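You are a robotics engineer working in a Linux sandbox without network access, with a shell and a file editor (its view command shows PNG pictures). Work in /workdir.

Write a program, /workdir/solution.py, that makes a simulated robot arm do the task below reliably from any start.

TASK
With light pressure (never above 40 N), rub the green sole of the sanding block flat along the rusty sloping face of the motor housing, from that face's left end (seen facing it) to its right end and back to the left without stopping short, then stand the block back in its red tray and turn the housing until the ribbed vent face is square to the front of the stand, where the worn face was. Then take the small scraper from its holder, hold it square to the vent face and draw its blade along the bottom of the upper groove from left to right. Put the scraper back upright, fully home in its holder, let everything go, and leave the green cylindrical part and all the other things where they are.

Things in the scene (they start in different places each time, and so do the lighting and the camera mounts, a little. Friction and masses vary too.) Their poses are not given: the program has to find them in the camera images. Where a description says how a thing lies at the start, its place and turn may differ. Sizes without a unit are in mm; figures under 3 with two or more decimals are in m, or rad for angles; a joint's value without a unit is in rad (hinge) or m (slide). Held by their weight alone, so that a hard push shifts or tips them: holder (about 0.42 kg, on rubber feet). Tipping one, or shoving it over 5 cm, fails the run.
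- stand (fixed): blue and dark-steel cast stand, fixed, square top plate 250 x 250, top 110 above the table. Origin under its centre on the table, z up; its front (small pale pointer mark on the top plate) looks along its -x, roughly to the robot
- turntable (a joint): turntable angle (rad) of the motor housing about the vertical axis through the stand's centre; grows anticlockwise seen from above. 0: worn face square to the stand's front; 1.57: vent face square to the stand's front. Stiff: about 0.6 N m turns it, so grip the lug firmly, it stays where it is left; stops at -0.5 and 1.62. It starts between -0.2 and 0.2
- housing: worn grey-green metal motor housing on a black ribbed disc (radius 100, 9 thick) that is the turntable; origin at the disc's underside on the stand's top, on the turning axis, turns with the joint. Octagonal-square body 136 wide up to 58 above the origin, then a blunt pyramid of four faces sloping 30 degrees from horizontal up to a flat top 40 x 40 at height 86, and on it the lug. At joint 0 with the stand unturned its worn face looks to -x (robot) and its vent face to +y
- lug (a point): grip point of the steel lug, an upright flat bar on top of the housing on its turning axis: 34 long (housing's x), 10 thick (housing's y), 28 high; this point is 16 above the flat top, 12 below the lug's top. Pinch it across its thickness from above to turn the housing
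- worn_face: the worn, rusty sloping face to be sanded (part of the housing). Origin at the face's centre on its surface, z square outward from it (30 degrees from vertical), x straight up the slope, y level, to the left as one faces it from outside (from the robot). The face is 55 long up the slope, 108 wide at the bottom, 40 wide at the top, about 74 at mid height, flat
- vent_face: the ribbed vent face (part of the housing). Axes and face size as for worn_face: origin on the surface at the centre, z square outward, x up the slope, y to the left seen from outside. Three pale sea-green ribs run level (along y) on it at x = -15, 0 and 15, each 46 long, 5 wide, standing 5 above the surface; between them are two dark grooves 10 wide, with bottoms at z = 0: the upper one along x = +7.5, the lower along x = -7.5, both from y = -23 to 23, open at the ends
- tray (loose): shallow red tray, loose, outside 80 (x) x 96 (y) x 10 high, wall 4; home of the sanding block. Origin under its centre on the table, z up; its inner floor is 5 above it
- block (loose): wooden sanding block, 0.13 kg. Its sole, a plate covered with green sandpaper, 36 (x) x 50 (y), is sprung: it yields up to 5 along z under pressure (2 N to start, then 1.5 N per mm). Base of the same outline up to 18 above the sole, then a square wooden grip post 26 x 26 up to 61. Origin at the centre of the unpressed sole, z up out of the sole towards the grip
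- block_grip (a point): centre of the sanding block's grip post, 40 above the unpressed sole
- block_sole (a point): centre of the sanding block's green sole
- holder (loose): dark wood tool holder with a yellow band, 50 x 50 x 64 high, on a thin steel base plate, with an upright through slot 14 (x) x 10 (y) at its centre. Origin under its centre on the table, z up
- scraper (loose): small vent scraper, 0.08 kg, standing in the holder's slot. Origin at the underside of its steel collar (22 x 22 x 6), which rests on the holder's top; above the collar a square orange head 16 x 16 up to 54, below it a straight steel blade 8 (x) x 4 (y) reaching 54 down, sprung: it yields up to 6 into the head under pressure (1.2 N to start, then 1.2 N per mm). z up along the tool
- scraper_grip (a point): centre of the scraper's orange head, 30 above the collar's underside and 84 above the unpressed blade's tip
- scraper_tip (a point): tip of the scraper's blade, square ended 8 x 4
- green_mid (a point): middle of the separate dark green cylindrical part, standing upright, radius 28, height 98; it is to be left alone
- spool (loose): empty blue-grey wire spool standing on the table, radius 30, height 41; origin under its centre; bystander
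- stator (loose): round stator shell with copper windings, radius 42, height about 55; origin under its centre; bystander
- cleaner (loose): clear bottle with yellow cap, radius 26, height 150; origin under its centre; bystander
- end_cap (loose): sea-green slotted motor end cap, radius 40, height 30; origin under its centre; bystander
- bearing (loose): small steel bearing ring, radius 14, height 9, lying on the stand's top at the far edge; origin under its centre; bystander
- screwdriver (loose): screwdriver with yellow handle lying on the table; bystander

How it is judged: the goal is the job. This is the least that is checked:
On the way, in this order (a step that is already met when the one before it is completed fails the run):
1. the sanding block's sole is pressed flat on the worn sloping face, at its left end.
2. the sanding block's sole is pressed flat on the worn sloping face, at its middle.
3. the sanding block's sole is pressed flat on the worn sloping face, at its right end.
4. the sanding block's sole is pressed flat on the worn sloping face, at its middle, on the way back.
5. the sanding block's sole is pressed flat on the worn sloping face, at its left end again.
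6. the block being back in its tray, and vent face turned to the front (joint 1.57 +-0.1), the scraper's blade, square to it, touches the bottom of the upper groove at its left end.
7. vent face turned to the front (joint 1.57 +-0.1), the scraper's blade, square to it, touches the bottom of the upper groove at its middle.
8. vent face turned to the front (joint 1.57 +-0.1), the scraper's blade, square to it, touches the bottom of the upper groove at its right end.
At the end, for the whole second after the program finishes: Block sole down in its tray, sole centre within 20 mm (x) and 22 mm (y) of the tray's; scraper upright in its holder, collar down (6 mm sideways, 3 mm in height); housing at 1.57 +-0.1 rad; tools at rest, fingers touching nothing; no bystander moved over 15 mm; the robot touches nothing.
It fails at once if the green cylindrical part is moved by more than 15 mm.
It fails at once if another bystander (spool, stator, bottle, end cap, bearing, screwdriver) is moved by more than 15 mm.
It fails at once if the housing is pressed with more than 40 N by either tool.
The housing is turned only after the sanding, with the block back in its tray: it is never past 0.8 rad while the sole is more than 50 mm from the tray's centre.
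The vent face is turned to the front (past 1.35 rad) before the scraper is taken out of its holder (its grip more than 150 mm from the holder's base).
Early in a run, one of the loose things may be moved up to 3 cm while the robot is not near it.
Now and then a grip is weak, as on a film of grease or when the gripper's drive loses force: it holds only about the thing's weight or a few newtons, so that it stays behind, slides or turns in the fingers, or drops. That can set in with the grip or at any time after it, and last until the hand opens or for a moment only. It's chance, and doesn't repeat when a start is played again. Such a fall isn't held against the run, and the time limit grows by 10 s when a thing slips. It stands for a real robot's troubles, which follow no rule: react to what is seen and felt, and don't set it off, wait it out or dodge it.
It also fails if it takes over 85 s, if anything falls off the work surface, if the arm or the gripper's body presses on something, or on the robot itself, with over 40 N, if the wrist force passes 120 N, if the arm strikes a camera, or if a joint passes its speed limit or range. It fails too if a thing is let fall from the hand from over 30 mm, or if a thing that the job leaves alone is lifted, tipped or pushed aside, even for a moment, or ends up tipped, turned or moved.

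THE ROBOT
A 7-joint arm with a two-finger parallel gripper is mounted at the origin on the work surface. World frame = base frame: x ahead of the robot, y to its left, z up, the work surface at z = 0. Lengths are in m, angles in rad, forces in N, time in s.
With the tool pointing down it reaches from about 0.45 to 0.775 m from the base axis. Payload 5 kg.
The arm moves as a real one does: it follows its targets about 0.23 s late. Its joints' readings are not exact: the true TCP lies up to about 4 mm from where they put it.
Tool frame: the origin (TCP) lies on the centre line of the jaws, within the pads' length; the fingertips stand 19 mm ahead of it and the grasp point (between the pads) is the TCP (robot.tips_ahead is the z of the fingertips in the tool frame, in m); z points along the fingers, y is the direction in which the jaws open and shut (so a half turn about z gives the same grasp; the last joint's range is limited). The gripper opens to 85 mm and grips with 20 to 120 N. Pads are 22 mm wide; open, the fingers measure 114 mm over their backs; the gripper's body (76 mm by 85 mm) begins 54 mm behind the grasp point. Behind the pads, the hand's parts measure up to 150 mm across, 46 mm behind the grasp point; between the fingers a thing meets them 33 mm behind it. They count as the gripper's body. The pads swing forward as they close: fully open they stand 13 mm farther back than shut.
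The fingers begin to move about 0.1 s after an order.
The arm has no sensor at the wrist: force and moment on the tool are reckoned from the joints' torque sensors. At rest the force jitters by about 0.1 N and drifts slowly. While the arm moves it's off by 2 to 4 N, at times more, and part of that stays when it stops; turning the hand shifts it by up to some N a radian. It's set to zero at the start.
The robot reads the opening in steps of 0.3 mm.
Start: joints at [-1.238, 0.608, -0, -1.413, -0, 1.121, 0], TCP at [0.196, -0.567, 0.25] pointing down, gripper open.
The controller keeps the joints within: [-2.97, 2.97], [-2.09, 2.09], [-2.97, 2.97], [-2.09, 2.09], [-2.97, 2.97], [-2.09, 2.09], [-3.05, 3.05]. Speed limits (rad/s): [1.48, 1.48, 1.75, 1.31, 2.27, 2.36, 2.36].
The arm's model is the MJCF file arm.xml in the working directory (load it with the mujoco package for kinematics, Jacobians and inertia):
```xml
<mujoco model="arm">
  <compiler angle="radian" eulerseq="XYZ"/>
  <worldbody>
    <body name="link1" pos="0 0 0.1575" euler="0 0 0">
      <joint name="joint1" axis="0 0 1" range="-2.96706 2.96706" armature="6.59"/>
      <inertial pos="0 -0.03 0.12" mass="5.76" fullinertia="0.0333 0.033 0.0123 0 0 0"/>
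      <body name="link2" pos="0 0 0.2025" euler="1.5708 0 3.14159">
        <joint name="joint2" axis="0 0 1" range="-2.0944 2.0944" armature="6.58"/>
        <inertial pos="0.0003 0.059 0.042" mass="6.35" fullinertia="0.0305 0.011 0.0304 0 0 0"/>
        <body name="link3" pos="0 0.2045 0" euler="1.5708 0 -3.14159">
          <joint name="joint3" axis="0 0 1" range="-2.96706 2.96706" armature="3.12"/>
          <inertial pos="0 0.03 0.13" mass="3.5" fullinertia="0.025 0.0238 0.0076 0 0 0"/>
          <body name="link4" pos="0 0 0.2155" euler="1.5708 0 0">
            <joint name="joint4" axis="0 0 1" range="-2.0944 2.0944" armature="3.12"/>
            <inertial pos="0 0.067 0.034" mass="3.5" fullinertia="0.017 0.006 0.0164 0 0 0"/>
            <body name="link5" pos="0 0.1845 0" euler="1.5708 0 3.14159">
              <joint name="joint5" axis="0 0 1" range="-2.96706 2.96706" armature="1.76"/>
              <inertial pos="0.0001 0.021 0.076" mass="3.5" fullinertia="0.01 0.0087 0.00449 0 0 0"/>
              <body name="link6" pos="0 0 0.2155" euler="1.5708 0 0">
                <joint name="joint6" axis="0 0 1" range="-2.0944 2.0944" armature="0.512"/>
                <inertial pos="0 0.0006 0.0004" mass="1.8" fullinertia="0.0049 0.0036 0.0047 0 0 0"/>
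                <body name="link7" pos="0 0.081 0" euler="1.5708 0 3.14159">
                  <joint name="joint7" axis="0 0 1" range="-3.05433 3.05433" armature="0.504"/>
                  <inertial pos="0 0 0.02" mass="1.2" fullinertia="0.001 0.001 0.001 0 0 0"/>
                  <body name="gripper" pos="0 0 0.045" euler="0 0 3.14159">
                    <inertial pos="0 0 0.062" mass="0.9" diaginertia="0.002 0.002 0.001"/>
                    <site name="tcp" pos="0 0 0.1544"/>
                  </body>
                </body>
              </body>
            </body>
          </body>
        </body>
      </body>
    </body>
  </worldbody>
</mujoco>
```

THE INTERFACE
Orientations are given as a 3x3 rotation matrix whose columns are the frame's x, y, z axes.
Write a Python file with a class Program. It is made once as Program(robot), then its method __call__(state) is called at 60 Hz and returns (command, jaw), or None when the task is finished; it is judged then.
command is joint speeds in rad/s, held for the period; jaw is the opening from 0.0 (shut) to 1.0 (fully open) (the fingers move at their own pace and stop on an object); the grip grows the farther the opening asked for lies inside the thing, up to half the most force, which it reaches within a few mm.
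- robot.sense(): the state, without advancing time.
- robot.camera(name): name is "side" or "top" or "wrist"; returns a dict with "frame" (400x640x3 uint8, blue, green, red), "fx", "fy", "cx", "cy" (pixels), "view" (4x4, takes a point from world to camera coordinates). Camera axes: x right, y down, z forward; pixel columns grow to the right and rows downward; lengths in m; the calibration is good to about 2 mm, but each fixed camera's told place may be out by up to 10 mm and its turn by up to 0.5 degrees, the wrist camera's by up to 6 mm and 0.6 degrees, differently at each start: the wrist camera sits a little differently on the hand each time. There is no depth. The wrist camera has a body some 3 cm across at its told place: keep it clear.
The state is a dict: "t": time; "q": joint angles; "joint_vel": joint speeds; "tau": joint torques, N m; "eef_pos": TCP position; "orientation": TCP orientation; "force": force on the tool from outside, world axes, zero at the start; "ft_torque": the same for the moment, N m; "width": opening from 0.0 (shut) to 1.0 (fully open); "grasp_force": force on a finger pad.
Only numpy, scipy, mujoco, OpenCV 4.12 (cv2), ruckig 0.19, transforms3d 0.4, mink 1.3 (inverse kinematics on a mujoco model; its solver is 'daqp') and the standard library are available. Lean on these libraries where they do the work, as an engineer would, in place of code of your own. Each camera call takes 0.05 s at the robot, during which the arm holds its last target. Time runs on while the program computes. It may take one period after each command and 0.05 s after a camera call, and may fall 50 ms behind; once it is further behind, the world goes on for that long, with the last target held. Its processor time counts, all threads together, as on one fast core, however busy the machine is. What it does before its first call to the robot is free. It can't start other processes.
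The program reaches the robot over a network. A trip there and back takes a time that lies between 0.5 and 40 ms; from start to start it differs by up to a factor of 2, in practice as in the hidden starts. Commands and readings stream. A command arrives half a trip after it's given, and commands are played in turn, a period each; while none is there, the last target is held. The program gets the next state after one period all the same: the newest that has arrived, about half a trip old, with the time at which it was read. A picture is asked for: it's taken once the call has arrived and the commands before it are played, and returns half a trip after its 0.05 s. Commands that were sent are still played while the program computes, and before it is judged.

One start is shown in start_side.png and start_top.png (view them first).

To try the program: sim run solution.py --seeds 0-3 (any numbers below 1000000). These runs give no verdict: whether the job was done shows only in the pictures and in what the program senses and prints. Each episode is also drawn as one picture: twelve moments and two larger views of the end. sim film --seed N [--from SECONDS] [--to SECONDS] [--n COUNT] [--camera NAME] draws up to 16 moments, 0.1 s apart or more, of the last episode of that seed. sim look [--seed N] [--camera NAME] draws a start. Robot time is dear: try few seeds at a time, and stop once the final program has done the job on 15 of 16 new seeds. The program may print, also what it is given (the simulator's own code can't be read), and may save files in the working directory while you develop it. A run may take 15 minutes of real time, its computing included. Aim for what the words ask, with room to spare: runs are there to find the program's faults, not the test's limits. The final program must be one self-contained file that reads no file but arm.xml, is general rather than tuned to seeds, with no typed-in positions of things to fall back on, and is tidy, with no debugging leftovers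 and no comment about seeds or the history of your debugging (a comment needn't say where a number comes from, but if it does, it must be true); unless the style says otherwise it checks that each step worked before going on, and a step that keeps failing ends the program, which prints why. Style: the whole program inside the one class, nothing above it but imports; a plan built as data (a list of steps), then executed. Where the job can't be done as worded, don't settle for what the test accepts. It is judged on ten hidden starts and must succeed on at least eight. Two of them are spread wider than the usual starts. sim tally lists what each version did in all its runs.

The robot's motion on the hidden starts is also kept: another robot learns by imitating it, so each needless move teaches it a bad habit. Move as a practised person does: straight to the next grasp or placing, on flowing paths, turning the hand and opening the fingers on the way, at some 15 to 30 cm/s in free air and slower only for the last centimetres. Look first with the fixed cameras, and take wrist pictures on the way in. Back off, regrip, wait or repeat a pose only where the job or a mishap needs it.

View /workdir/start_side.png

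View /workdir/start_top.png

```bash
cd /workdir; ls -la; sim --help; sim run --help; sim look --help; sim film --help; nproc; python -V
```

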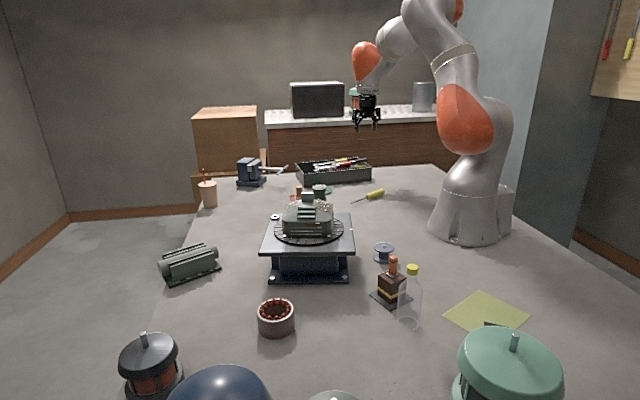

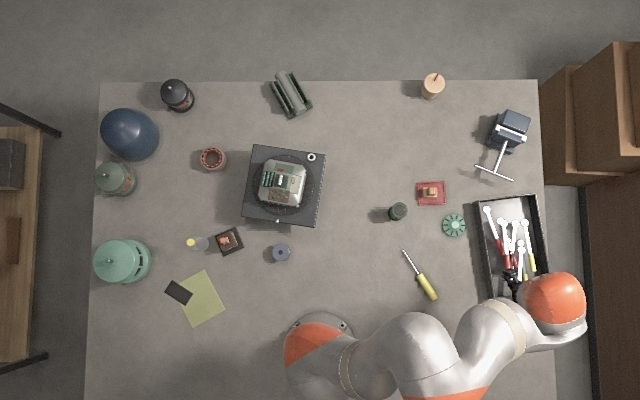

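```text
total 696
drwxr-xr-x  3 agent agent   4096 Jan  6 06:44 .
drwxr-xr-x 23 root  root    4096 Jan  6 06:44 ..
-rw-r--r--  1 agent agent   2247 Jan  1  1970 arm.xml
drwxr-xr-x  2 agent agent   4096 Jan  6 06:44 pics
-rw-r--r--  1 agent agent 351040 Jan  1  1970 start_side.png
-rw-r--r--  1 agent agent 343368 Jan  1  1970 start_top.png
usage: sim [-h] {run,look,film,tally} ...

positional arguments:
  {run,look,film,tally}

options:
  -h, --help            show this help message and exit
usage: sim run [-h] [--seeds SEEDS] [--film] program

positional arguments:
  program

options:
  -h, --help     show this help message and exit
  --seeds SEEDS
  --film
usage: sim look [-h] [--seed SEED] [--camera CAMERA]

options:
  -h, --help       show this help message and exit
  --seed SEED
  --camera CAMERA
usage: sim film [-h] [--seed SEED] [--from START] [--to STOP] [--n N]
                [--camera CAMERA]

options:
  -h, --help       show this help message and exit
  --seed SEED
  --from START
  --to STOP
  --n N
  --camera CAMERA
4
Python 3.13.15
```

```bash
cd /workdir; mkdir -p dev data; cat > dev/probe.py <<'E'
import numpy as np, pickle, os, time
class Program:
    def __init__(s, robot):
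        s.r=robot
    def __call__(s, st):
        d={n:s.r.camera(n) for n in ("side","top","wrist")}
        d['st']=st
        k=len([f for f in os.listdir('/workdir/data') if f.startswith('p')])
        pickle.dump(d,open(f'/workdir/data/p{k:02d}.pkl','wb'))
        np.set_printoptions(precision=4,suppress=True)
        if k<2:
            print(st, s.r.tips_ahead, [a for a in dir(s.r) if a[0]!='_'])
            for n in ("side","top","wrist"): print(n,{a:b for a,b in d[n].items() if a!='frame'}, np.linalg.inv(d[n]['view']))
        return None
E
time sim run dev/probe.py --seeds 0-7; ls data pics; sim look --seed 1 --camera wrist
```

```text
seed 0: ran (1.46 s)
  peaks (forces smoothed over 0.04 s; joint_speed as a share of its limit): {'wrist_N': 0.02, 'joint_speed': 0.0}
  printed:
    {'t': 0.0, 'q': array([-1.238 ,  0.6078,  0.    , -1.4132,  0.    ,  1.1205,  0.    ]), 'joint_vel': array([-0.0018, -0.0001, -0.0013,  0.0009,  0.0003,  0.0028,  0.0002]), 'tau': array([ -0.0105, -58.2239,  -0.4588,  23.9651,  -0.6393,  -0.0205,
             0.01  ]), 'eef_pos': array([ 0.196 , -0.5671,  0.2503]), 'orientation': array([[ 0.3267, -0.9451,  0.    ],
           [-0.9451, -0.3267, -0.0001],
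           [ 0.0001, -0.    , -1.    ]]), 'force': array([0., 0., 0.]), 'ft_torque': array([-0.0044, -0.0029, -0.0067]), 'grasp_force': 0.0, 'width': 1.0014754098360654} 0.019 ['Unreachable', 'camera', 'sense', 'tips_ahead']
    side {'fx': 358.10934050227365, 'fy': 358.10934050227365, 'cx': 321.20473761679557, 'cy': 204.22547404967455, 'view': array([[-0.9912,  0.1303,  0.022 ,  0.5078],
           [ 0.0263,  0.3572, -0.9337,  0.1254],
           [-0.1295, -0.9249, -0.3575,  1.2303],
           [ 0.    ,  0.    ,  0.    ,  1.    ]])} [[-0.9912  0.0263 -0.1295  0.6593]
     [ 0.1303  0.3572 -0.9249  1.0269]
     [ 0.022  -0.9337 -0.3575  0.5458]
     [ 0.      0.      0.      1.    ]]
    top {'fx': 497.01459962486894, 'fy': 497.01459962486894, 'cx': 327.25868210070996, 'cy': 199.60228965333397, 'view': array([[-0.0102, -0.9999,  0.0005, -0.0294],
           [-0.9925,  0.01  , -0.1222,  0.5226],
           [ 0.1222, -0.0017, -0.9925,  1.702 ],
           [ 0.    ,  0.    ,  0.    ,  1.    ]])} [[-0.0102 -0.9925  0.1222  0.3104]
     [-0.9999  0.01   -0.0017 -0.0317]
     [ 0.0005 -0.1222 -0.9925  1.7531]
     [ 0.      0.      0.      1.    ]]
    wrist {'fx': 302.5147902385143, 'fy': 302.5147902385143, 'cx': 323.1911298038297, 'cy': 192.30920371715786, 'view': array([[-0.9451, -0.3268, -0.0006,  0.0217],
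           [-0.3149,  0.91  ,  0.2699,  0.5435],
           [-0.0876,  0.2552, -0.9629,  0.5408],
           [ 0.    ,  0.    ,  0.    ,  1.    ]])} [[-0.9451 -0.3149 -0.0876  0.239 ]
     [-0.3268  0.91    0.2552 -0.6255]
     [-0.0006  0.2699 -0.9629  0.374 ]
     [ 0.      0.      0.      1.    ]]
seed 1: ran (1.46 s)
  peaks (forces smoothed over 0.04 s; joint_speed as a share of its limit): {'wrist_N': 0.02, 'joint_speed': 0.0}
  printed:
    {'t': 0.0, 'q': array([-1.238 ,  0.6078,  0.    , -1.4132,  0.    ,  1.1206, -0.    ]), 'joint_vel': array([-0.0016,  0.0005,  0.0016,  0.0022,  0.0005,  0.0016,  0.0006]), 'tau': array([ -0.009 , -58.213 ,  -0.4536,  23.9781,  -0.6296,  -0.0163,
             0.0098]), 'eef_pos': array([ 0.196 , -0.5671,  0.2503]), 'orientation': array([[ 0.3267, -0.9451, -0.    ],
           [-0.9451, -0.3267,  0.    ],
           [-0.    , -0.    , -1.    ]]), 'force': array([0., 0., 0.]), 'ft_torque': array([ 0.0066, -0.015 ,  0.0044]), 'grasp_force': 0.0, 'width': 1.0014754098360654} 0.019 ['Unreachable', 'camera', 'sense', 'tips_ahead']
    side {'fx': 358.10934050227365, 'fy': 358.10934050227365, 'cx': 321.20473761679557, 'cy': 204.22547404967455, 'view': array([[-0.9883,  0.1514, -0.0198,  0.5049],
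           [ 0.0734,  0.3576, -0.931 ,  0.1014],
           [-0.1338, -0.9215, -0.3645,  1.2517],
           [ 0.    ,  0.    ,  0.    ,  1.    ]])} [[-0.9883  0.0734 -0.1338  0.659 ]
     [ 0.1514  0.3576 -0.9215  1.0408]
     [-0.0198 -0.931  -0.3645  0.5607]
     [ 0.      0.      0.      1.    ]]
    top {'fx': 497.01459962486894, 'fy': 497.01459962486894, 'cx': 327.25868210070996, 'cy': 199.60228965333397, 'view': array([[-0.0199, -0.9998, -0.0073, -0.001 ],
           [-0.9915,  0.0207, -0.1286,  0.5136],
           [ 0.1287,  0.0047, -0.9917,  1.7193],
           [ 0.    ,  0.    ,  0.    ,  1.    ]])} [[-0.0199 -0.9915  0.1287  0.2879]
     [-0.9998  0.0207  0.0047 -0.0197]
     [-0.0073 -0.1286 -0.9917  1.771 ]
     [ 0.      0.      0.      1.    ]]
    wrist {'fx': 302.5147902385143, 'fy': 302.5147902385143, 'cx': 323.1911298038297, 'cy': 192.30920371715786, 'view': array([[-0.9451, -0.3268, -0.0006,  0.0217],
           [-0.3149,  0.91  ,  0.2699,  0.5435],
           [-0.0876,  0.2552, -0.9629,  0.5408],
           [ 0.    ,  0.    ,  0.    ,  1.    ]])} [[-0.9451 -0.3149 -0.0876  0.239 ]
     [-0.3268  0.91    0.2552 -0.6255]
     [-0.0006  0.2699 -0.9629  0.374 ]
     [ 0.      0.      0.      1.    ]]
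seed 2: ran (1.46 s)
  peaks (forces smoothed over 0.04 s; joint_speed as a share of its limit): {'wrist_N': 0.02, 'joint_speed': 0.0}
seed 3: ran (1.47 s)
  peaks (forces smoothed over 0.04 s; joint_speed as a share of its limit): {'wrist_N': 0.02, 'joint_speed': 0.0}
seed 4: ran (1.47 s)
  peaks (forces smoothed over 0.04 s; joint_speed as a share of its limit): {'wrist_N': 0.02, 'joint_speed': 0.0}
seed 5: ran (1.47 s)
  peaks (forces smoothed over 0.04 s; joint_speed as a share of its limit): {'wrist_N': 0.02, 'joint_speed': 0.0}
seed 6: ran (1.46 s)
  peaks (forces smoothed over 0.04 s; joint_speed as a share of its limit): {'wrist_N': 0.02, 'joint_speed': 0.0}
seed 7: ran (1.47 s)
  peaks (forces smoothed over 0.04 s; joint_speed as a share of its limit): {'wrist_N': 0.02, 'joint_speed': 0.0}
8 run
data:
p00.pkl
p01.pkl
p02.pkl
p03.pkl
p04.pkl
p05.pkl
p06.pkl
p07.pkl

pics:
picture: /workdir/pics/look_1.png

real	0m19.974s
user	0m0.059s
sys	0m0.017s
```

```bash
cd /workdir; cat > dev/m.py <<'E'
import pickle,cv2,numpy as np
D=[pickle.load(open(f'data/p{k:02d}.pkl','rb')) for k in range(8)]
T=[cv2.resize(d['top']['frame'][90:310,140:520],None,fx=2.4,fy=2.4,interpolation=cv2.INTER_CUBIC) for d in D]
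cv2.imwrite('pics/a.png',np.vstack([np.hstack(T[i:i+2]) for i in range(0,8,2)]))
T=[cv2.resize(d['side']['frame'][140:360,140:520],None,fx=2.4,fy=2.4,interpolation=cv2.INTER_CUBIC) for d in D]
cv2.imwrite('pics/b.png',np.vstack([np.hstack(T[i:i+2]) for i in range(0,8,2)]))
E
python dev/m.py
```

View /workdir/pics/a.png

View /workdir/pics/b.png

View /workdir/pics/look_1.png

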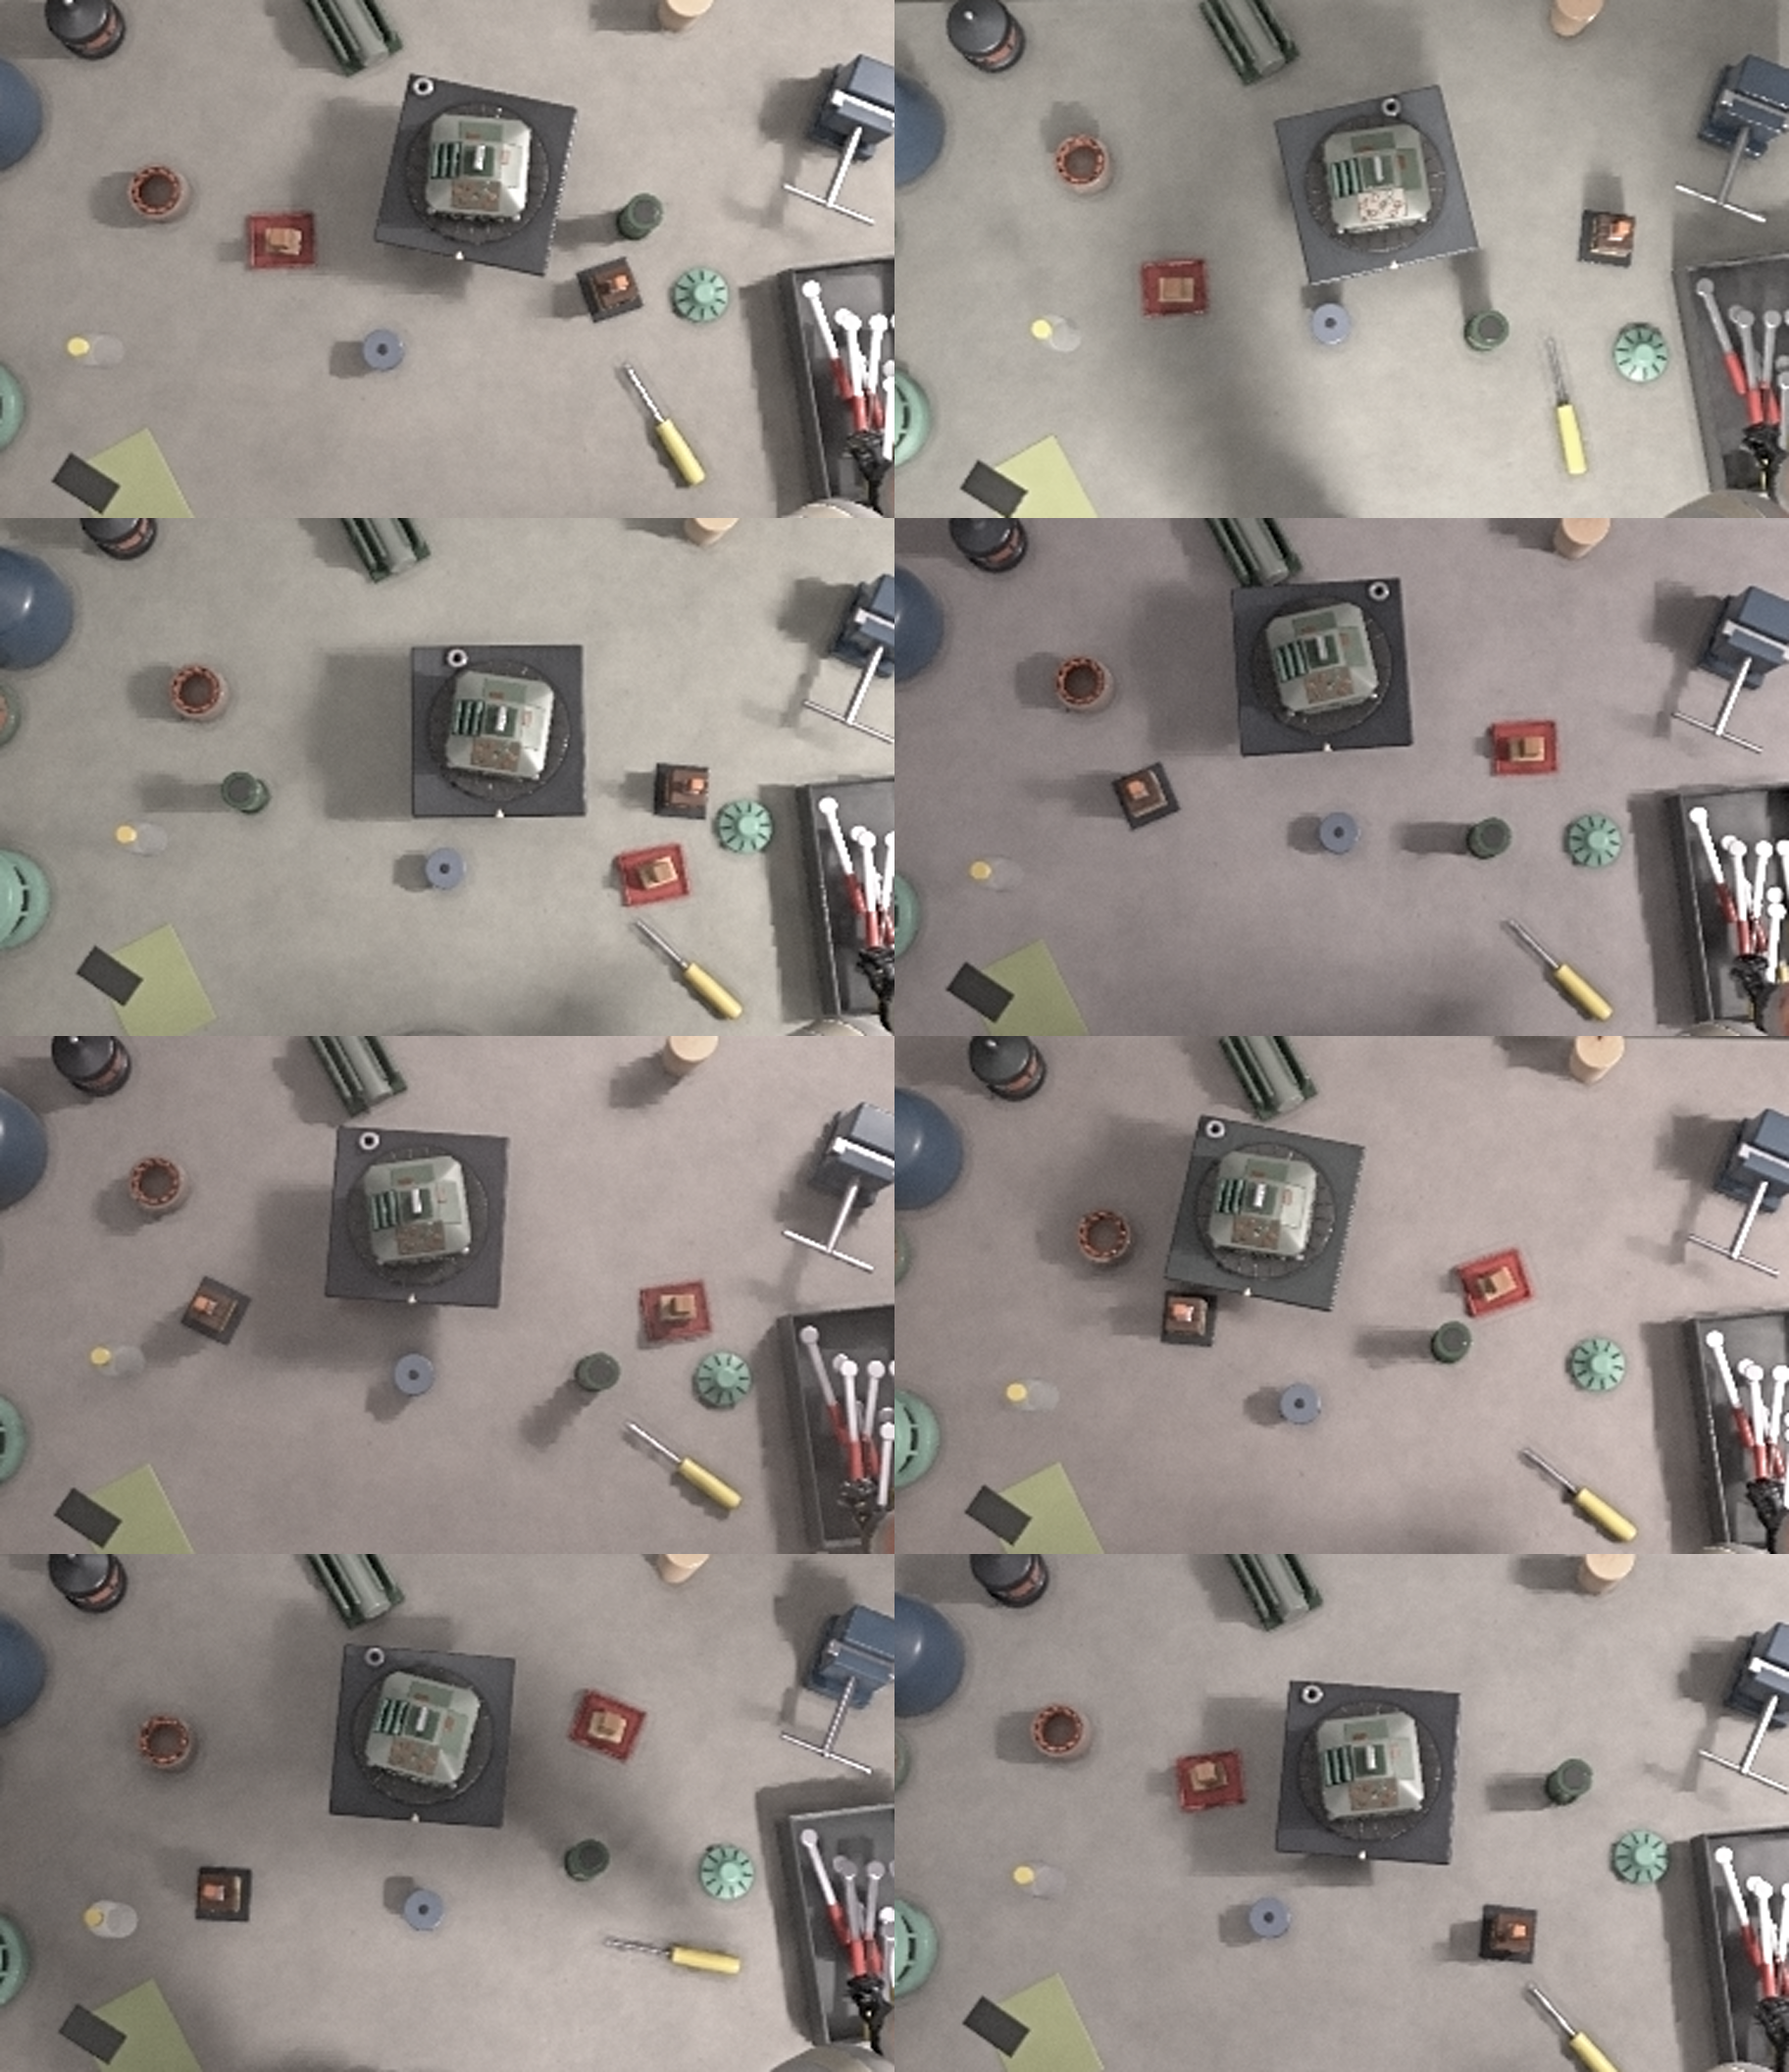

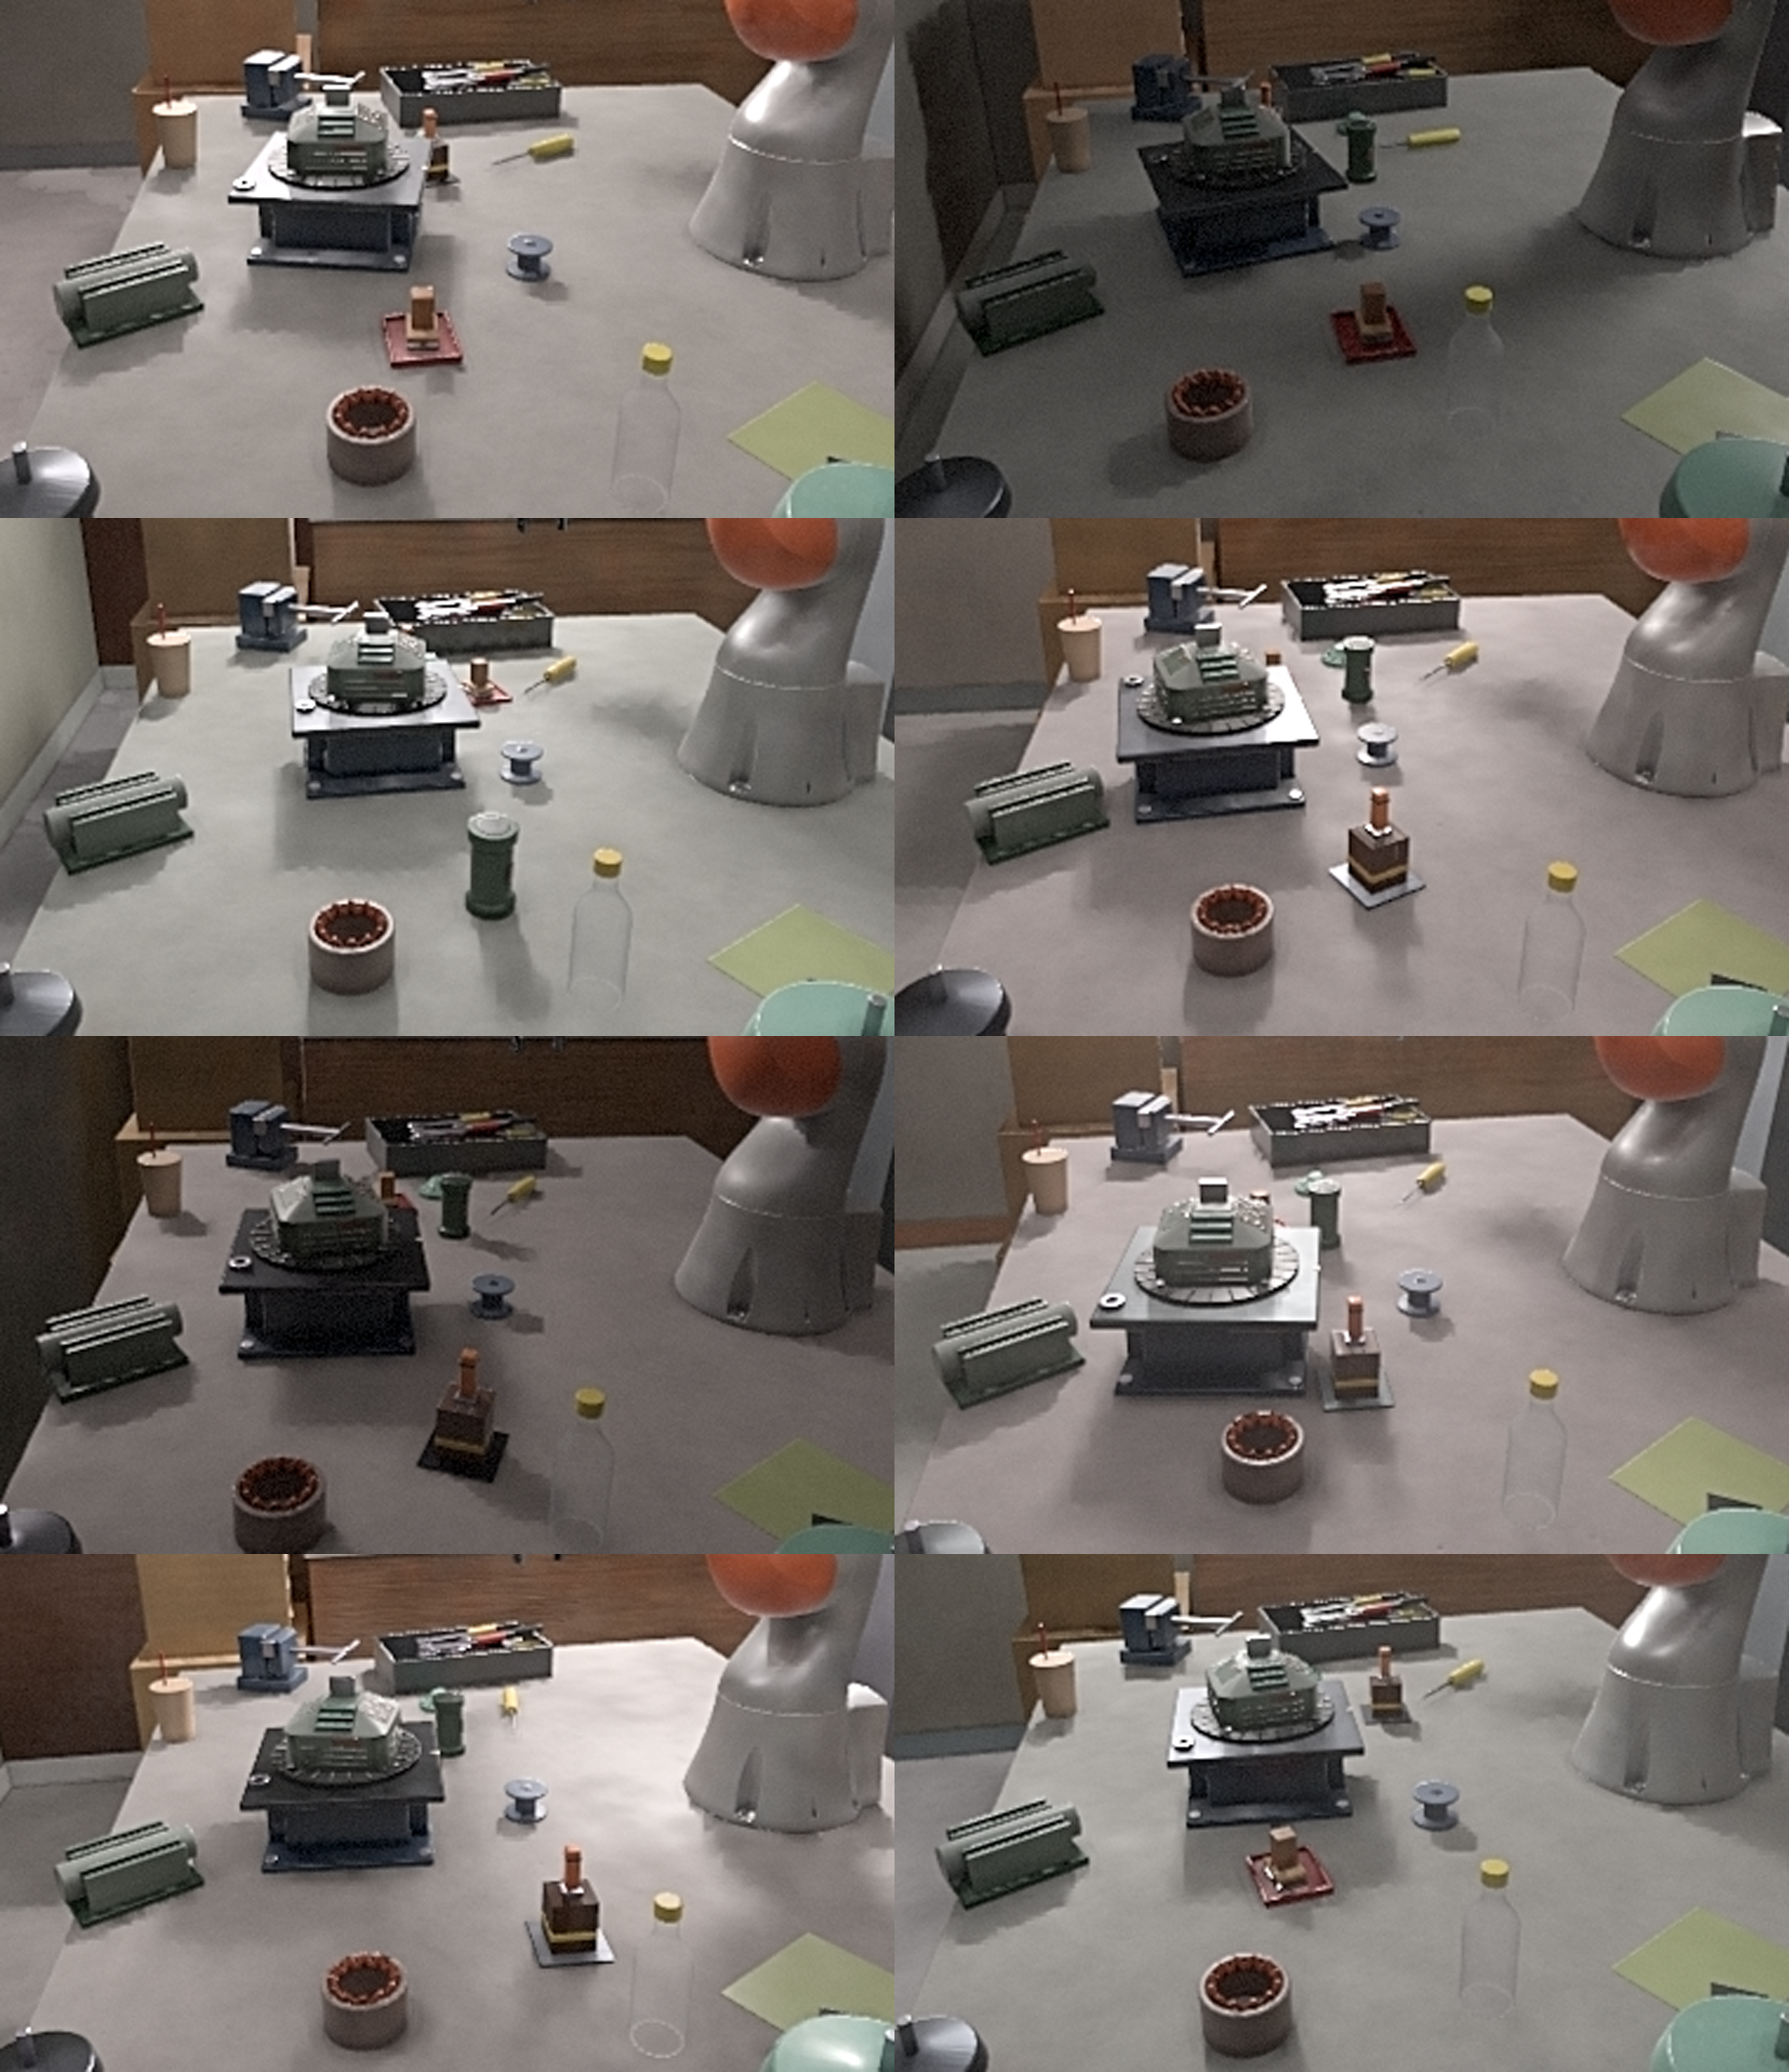

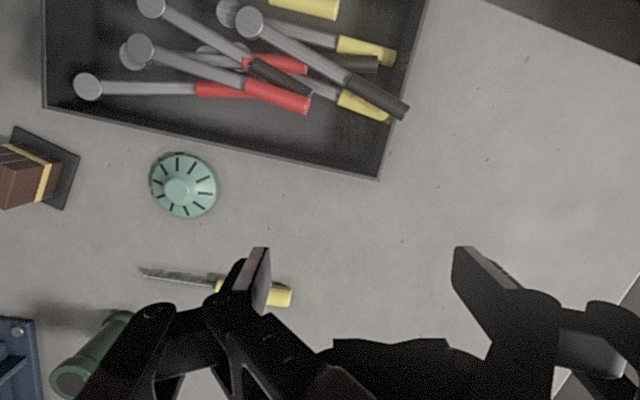

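```bash
cd /workdir; sim run dev/probe.py --seeds 8-23 | tail -1; cat > dev/m.py <<'E'
import pickle,cv2,numpy as np
D=[pickle.load(open(f'data/p{k:02d}.pkl','rb')) for k in range(24)]
def rect(c,z,res=0.0025):
    K=np.array([[c['fx'],0,c['cx']],[0,c['fy'],c['cy']],[0,0,1]])
    A=np.array([[0,-res,0.85],[-res,0,0.6],[0,0,z],[0,0,1]])
    return cv2.warpPerspective(c['frame'],K@c['view'][:3]@A,(480,260),flags=cv2.WARP_INVERSE_MAP|cv2.INTER_LINEAR)
T=[rect(d['top'],0.05) for d in D]
for t in T:
    for x in (0.4,0.5,0.6): cv2.line(t,(0,int((0.85-x)/.0025)),(10,int((0.85-x)/.0025)),(0,0,255))
cv2.imwrite('pics/a.png',np.vstack([np.hstack(T[i:i+4]) for i in range(0,24,4)]))
E
python dev/m.py
```

View /workdir/pics/a.png

```text
16 run
```

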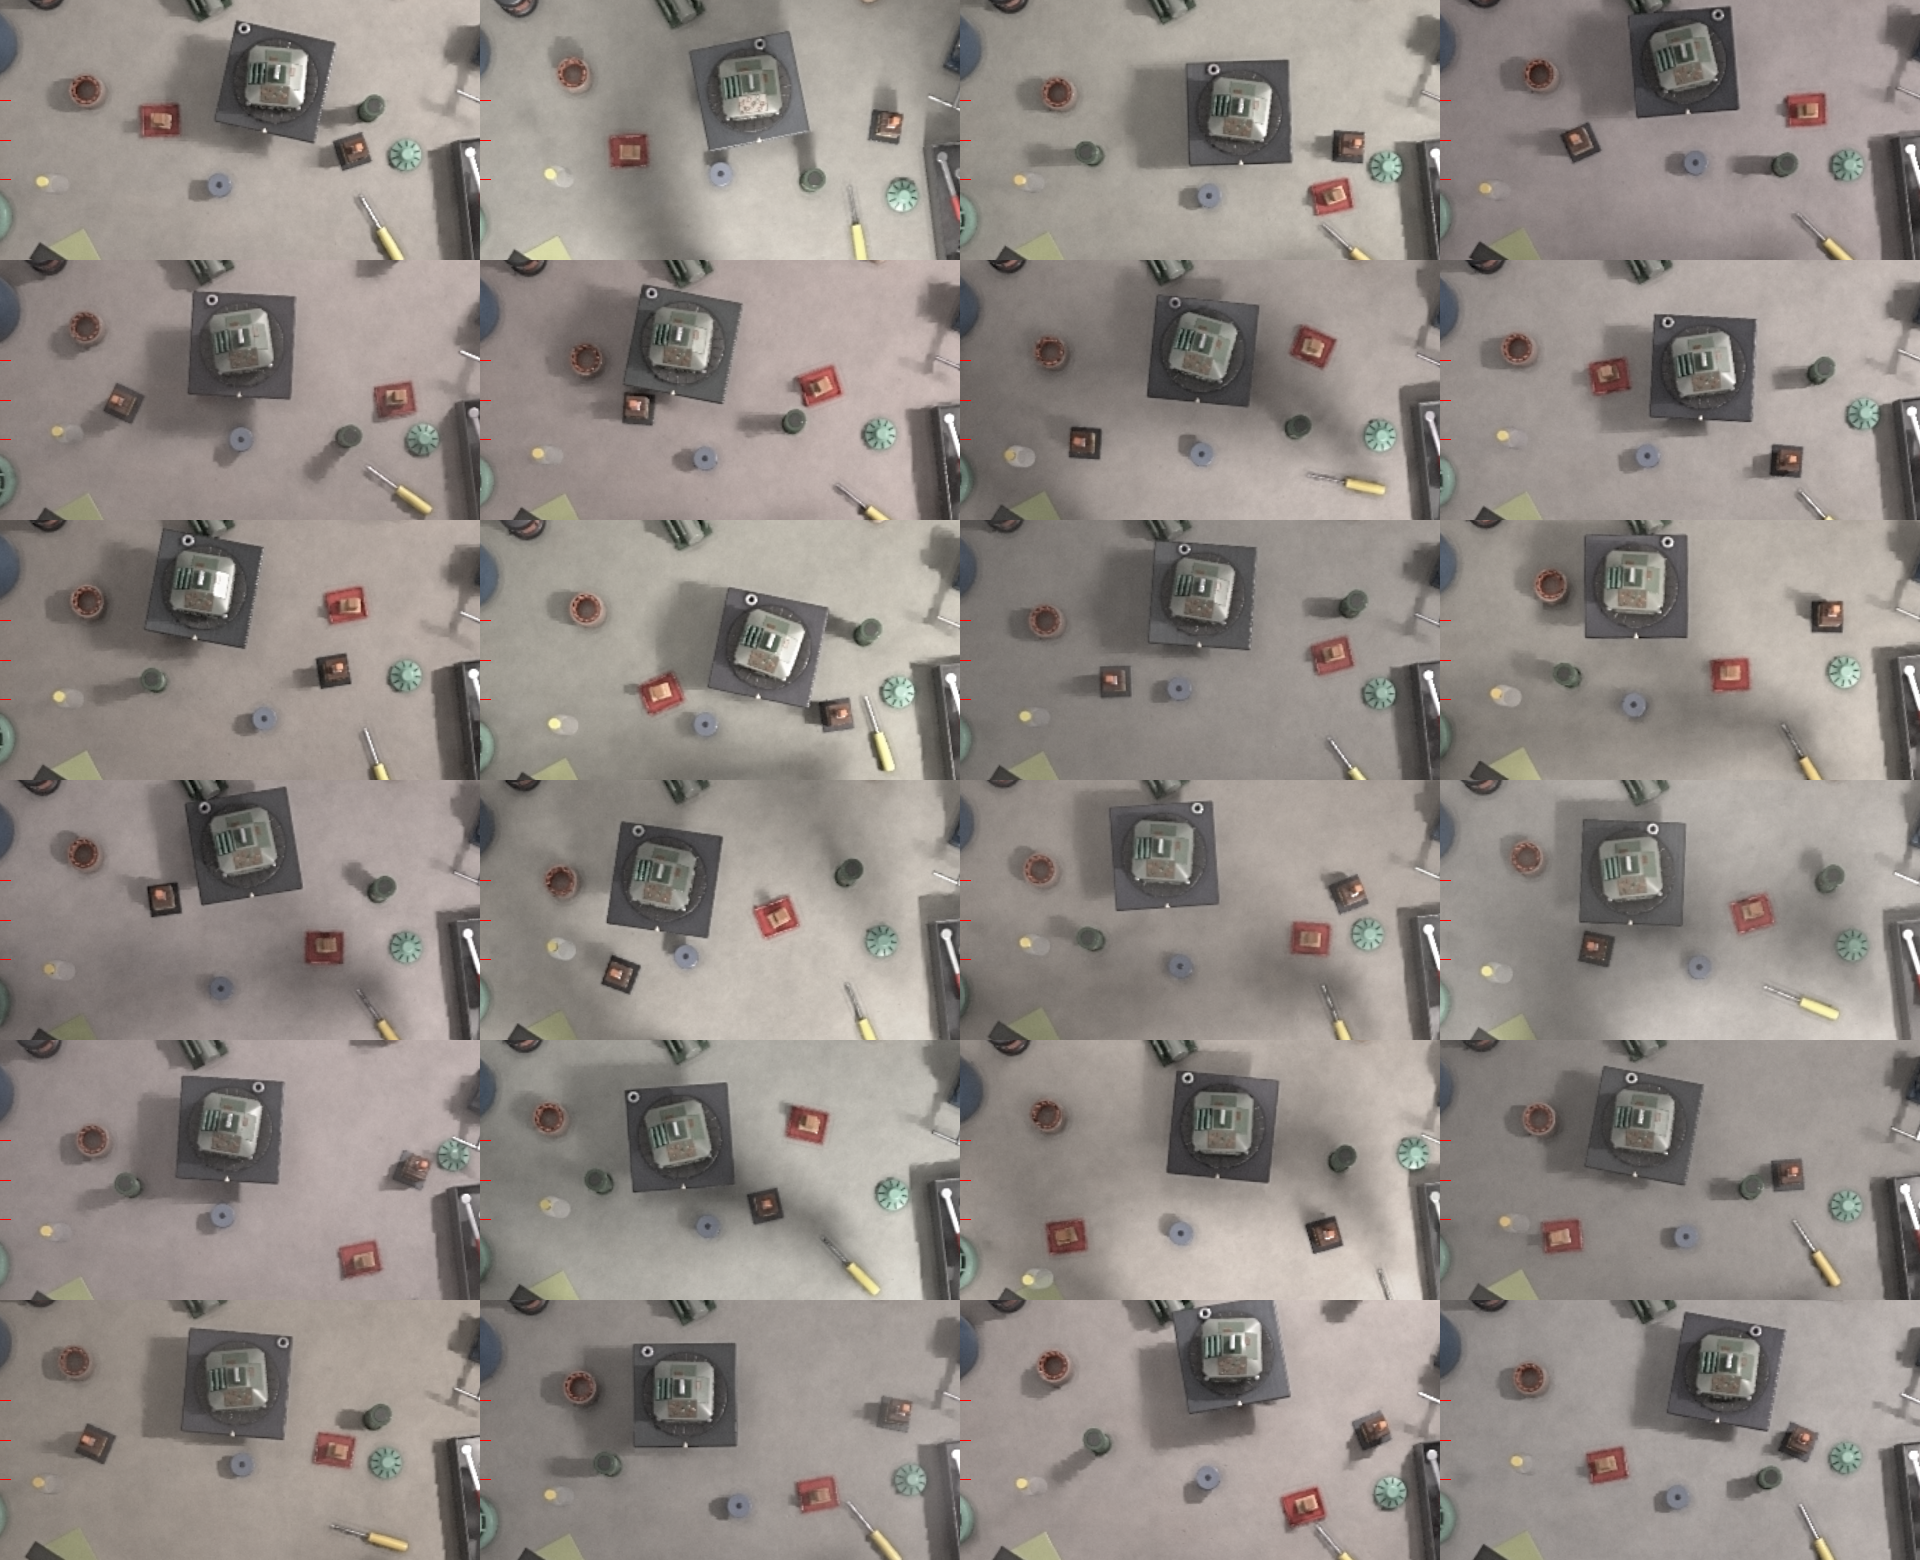

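```bash
cd /workdir; cat > dev/base.py <<'E'
import numpy as np, cv2, mujoco, mink, pickle, os, time
from collections import deque
from scipy.spatial.transform import Rotation as Rot
class Base:
    DT=1/60
    def __init__(s, robot):
        s.robot=robot
        s.model=mujoco.MjModel.from_xml_path('arm.xml')
        s.arm=mink.Configuration(s.model)
        s.task=mink.FrameTask('tcp','site',1.0,0.3)
        s.posture=mink.PostureTask(s.model,np.array([0,0,2e-2,0,0,0,0]),gain=0.05)
        s.posture.set_target(np.zeros(7))
        s.limits=[mink.ConfigurationLimit(s.model,min_distance_from_limits=0.03),mink.VelocityLimit(s.model,{f'joint{i+1}':0.8*v for i,v in enumerate([1.48,1.48,1.75,1.31,2.27,2.36,2.36])})]
        s.jaw=1.0; s.gen=None; s.log=[]; s.pics=[]
    @staticmethod
    def rot(p): return Rot.from_rotvec([p[3],p[4],0]).as_matrix()@Rot.from_rotvec([0,0,p[5]]).as_matrix()@np.diag([1.,-1,-1])
    def __call__(s,st):
        s.st=st
        if s.gen is None:
            s.arm.update(st['q']); R=st['orientation']
            s.lead=np.r_[st['eef_pos'],0,0,np.arctan2(R[1,0],R[0,0])]
            s.trail=deque([s.lead.copy()]*15,maxlen=15); s.gen=s.run()
        try: next(s.gen)
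        except StopIteration:
            k=len([f for f in os.listdir('/workdir/data') if f.startswith('e')])
            pickle.dump((s.log,s.pics),open(f'/workdir/data/e{k:02d}.pkl','wb')); return None
        s.trail.append(s.lead.copy()); p=np.mean(s.trail,0)
        s.task.set_target(mink.SE3.from_rotation_and_translation(mink.SO3.from_matrix(s.rot(p)),p[:3]))
        v=mink.solve_ik(s.arm,[s.task,s.posture],s.DT,'daqp',1e-6,limits=s.limits)
        s.arm.integrate_inplace(v,s.DT)
        s.log.append(dict(st,qt=s.arm.q.copy(),p=p,jaw=s.jaw))
        return v,s.jaw
    def go(s,g,v=0.25,w=1.3):
        g=np.array(g,float)
        while True:
            d=g-s.lead; T=max(np.linalg.norm(d[:3])/v,np.linalg.norm(d[3:])/w)
            if T<=s.DT: s.lead=g; yield; return
            s.lead=s.lead+d*s.DT/T
            r=np.hypot(*s.lead[:2])
            if r<0.45 and s.lead[2]>0.25: s.lead[:2]*=0.45/r
            yield
    def wait(s,t):
        for _ in range(int(t*60)): yield
    def snap(s,tag,name='wrist'):
        a=s.st; c=s.robot.camera(name); c['st']=a; c['after']=s.robot.sense(); c['tag']=tag; s.pics.append(c); return c
    @staticmethod
    def plan_view(c,z,res=0.003):
        K=np.array([[c['fx'],0,c['cx']],[0,c['fy'],c['cy']],[0,0,1]])
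        A=np.array([[res,0,0.15],[0,res,-0.65],[0,0,z],[0,0,1]])
        return cv2.warpPerspective(c['frame'],K@c['view'][:3]@A,(int(0.8/res),int(1.3/res)),flags=cv2.WARP_INVERSE_MAP|cv2.INTER_LINEAR).astype(np.float32)+8
    @staticmethod
    def boxk(hx,hy,yaw,n,res=0.003):
        y,x=np.mgrid[-n:n+1,-n:n+1]*res; c,sn=np.cos(yaw),np.sin(yaw)
        return np.maximum(abs(c*x+sn*y)-hx,abs(-sn*x+c*y)-hy)
    @classmethod
    def coarse(s,c):
        out={}
        def best(f,yaws):
            b=(-1e9,)
            for a in yaws:
                m=f(a); _,v,_,l=cv2.minMaxLoc(m)
                if v>b[0]: b=(v,0.15+l[0]*.003,-0.65+l[1]*.003,a)
            return np.array(b[1:]+b[:1])
        def mean(im,k): return cv2.filter2D(im,-1,(k/k.sum()).astype(np.float32))
        def contrast(im,d,i,o):
            a=(d<0)&(d>-i); b=(d>0)&(d<o)
            return cv2.filter2D(im,-1,(a/a.sum()-b/b.sum()).astype(np.float32))
        im=np.log(s.plan_view(c,0.11)); g=im.mean(2)
        out['stand']=best(lambda a:-contrast(g,s.boxk(.125,.125,a,62),.015,.015),np.arange(-.5,.51,.05))
        im=np.log(s.plan_view(c,0.008)); red=im[...,2]-im[...,1]; red-=np.median(red)
        out['tray']=best(lambda a:contrast(red,s.boxk(.04,.048,a,26),.015,.012),np.arange(-.8,.81,.08))
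        g=np.log(s.plan_view(c,0.03)).mean(2)
        im=np.log(s.plan_view(c,0.115)); o=im[...,2]-im[...,0]; o-=np.median(o)
        head=np.clip(contrast(o,s.boxk(.009,.009,0,14),.02,.025),0,None)*np.clip(contrast(im[...,2],s.boxk(.009,.009,0,14),.02,.02),0,None)
        head=np.sqrt(cv2.dilate(head,np.ones((5,5))))
        out['holder']=best(lambda a:-contrast(g,s.boxk(.038,.038,a,22),.015,.01)*head,np.arange(-.78,.79,.08))
        return out
E
cat > dev/t1.py <<'E'
import sys; sys.path.insert(0,'dev')
from base import *
np.set_printoptions(precision=3,suppress=True)
for k in range(24):
    d=pickle.load(open(f'data/p{k:02d}.pkl','rb')); t=time.time(); o=Base.coarse(d['top']); print(k,*o.values(),round(time.time()-t,2))
E
python dev/t1.py
```

```text
0 [ 0.633 -0.083 -0.2    0.426] [ 0.555  0.208 -0.     0.32 ] [ 0.474 -0.281  0.34   0.186] 0.88
1 [ 0.618 -0.068  0.2    0.245] [0.477 0.235 0.08  0.313] [ 0.537 -0.419 -0.14   0.145] 0.87
2 [ 0.561 -0.092  0.05   0.492] [ 0.36  -0.338  0.24   0.356] [ 0.486 -0.371 -0.06   0.162] 0.9
3 [ 0.681 -0.008  0.1    0.526] [ 0.582 -0.323  0.08   0.37 ] [0.495 0.253 0.42  0.168] 1.09
4 [ 0.627 -0.005 -0.05   0.381] [ 0.507 -0.395  0.16   0.231] [ 0.495  0.295 -0.46   0.107] 0.95
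5 [ 0.627  0.091 -0.2    0.311] [ 0.543 -0.254  0.32   0.371] [ 0.483  0.208 -0.06   0.137] 1.06
6 [ 0.612 -0.005 -0.1    0.39 ] [ 0.642 -0.287 -0.4    0.34 ] [ 0.396  0.292 -0.06   0.21 ] 0.97
7 [ 0.57  -0.053 -0.05   0.476] [0.567 0.184 0.16  0.328] [ 0.348 -0.266 -0.06   0.22 ] 0.94
8 [ 0.663  0.091 -0.15   0.286] [ 0.645 -0.272  0.16   0.358] [ 0.474 -0.233  0.18   0.212] 1.0
9 [ 0.525 -0.113 -0.2    0.314] [0.42  0.154 0.4   0.376] [ 0.363 -0.29   0.1    0.13 ] 0.89
10 [ 0.282 -0.605  0.05   0.215] [ 0.516 -0.338  0.24   0.285] [0.447 0.217 0.1   0.125] 0.88
11 [ 0.672  0.106 -0.     0.322] [ 0.468 -0.128  0.08   0.388] [ 0.612 -0.371 -0.06   0.157] 0.87
12 [ 0.675 -0.008  0.15   0.43 ] [ 0.435 -0.215 -0.     0.321] [0.555 0.193 0.1   0.26 ] 0.87
13 [ 0.591  0.136 -0.15   0.545] [ 0.513 -0.143  0.4    0.392] [ 0.366  0.253 -0.38   0.248] 0.86
14 [0.651 0.088 0.05  0.286] [ 0.459 -0.281 -0.     0.291] [ 0.567 -0.374  0.34   0.101] 0.85
15 [ 0.609  0.115 -0.05   0.253] [ 0.522 -0.182  0.32   0.273] [ 0.429  0.214 -0.22   0.147] 0.85
16 [ 0.615  0.025 -0.05   0.385] [ 0.303 -0.308  0.24   0.261] [ 0.528 -0.434 -0.38   0.069] 1.02
17 [0.597 0.097 0.1   0.381] [ 0.648 -0.221 -0.24   0.37 ] [ 0.438 -0.113  0.26   0.207] 0.84
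18 [ 0.624 -0.056 -0.1    0.484] [0.36  0.343 0.16  0.333] [ 0.366 -0.311  0.26   0.222] 0.81
19 [ 0.624  0.088 -0.2    0.281] [0.36  0.304 0.08  0.281] [ 0.516 -0.269  0.1    0.139] 0.85
20 [ 0.63   0.01  -0.1    0.322] [ 0.48  -0.242 -0.16   0.285] [ 0.492  0.367 -0.38   0.14 ] 0.85
21 [ 0.603  0.088 -0.     0.383] [ 0.366 -0.248  0.16   0.287] [ 0.57  -0.44  -0.14   0.056] 0.92
22 [ 0.369 -0.647  0.05   0.32 ] [ 0.336 -0.263  0.24   0.393] [ 0.525 -0.431  0.34   0.139] 1.02
23 [ 0.66  -0.11  -0.2    0.331] [0.441 0.187 0.16  0.359] [ 0.498 -0.296 -0.38   0.156] 0.86
```

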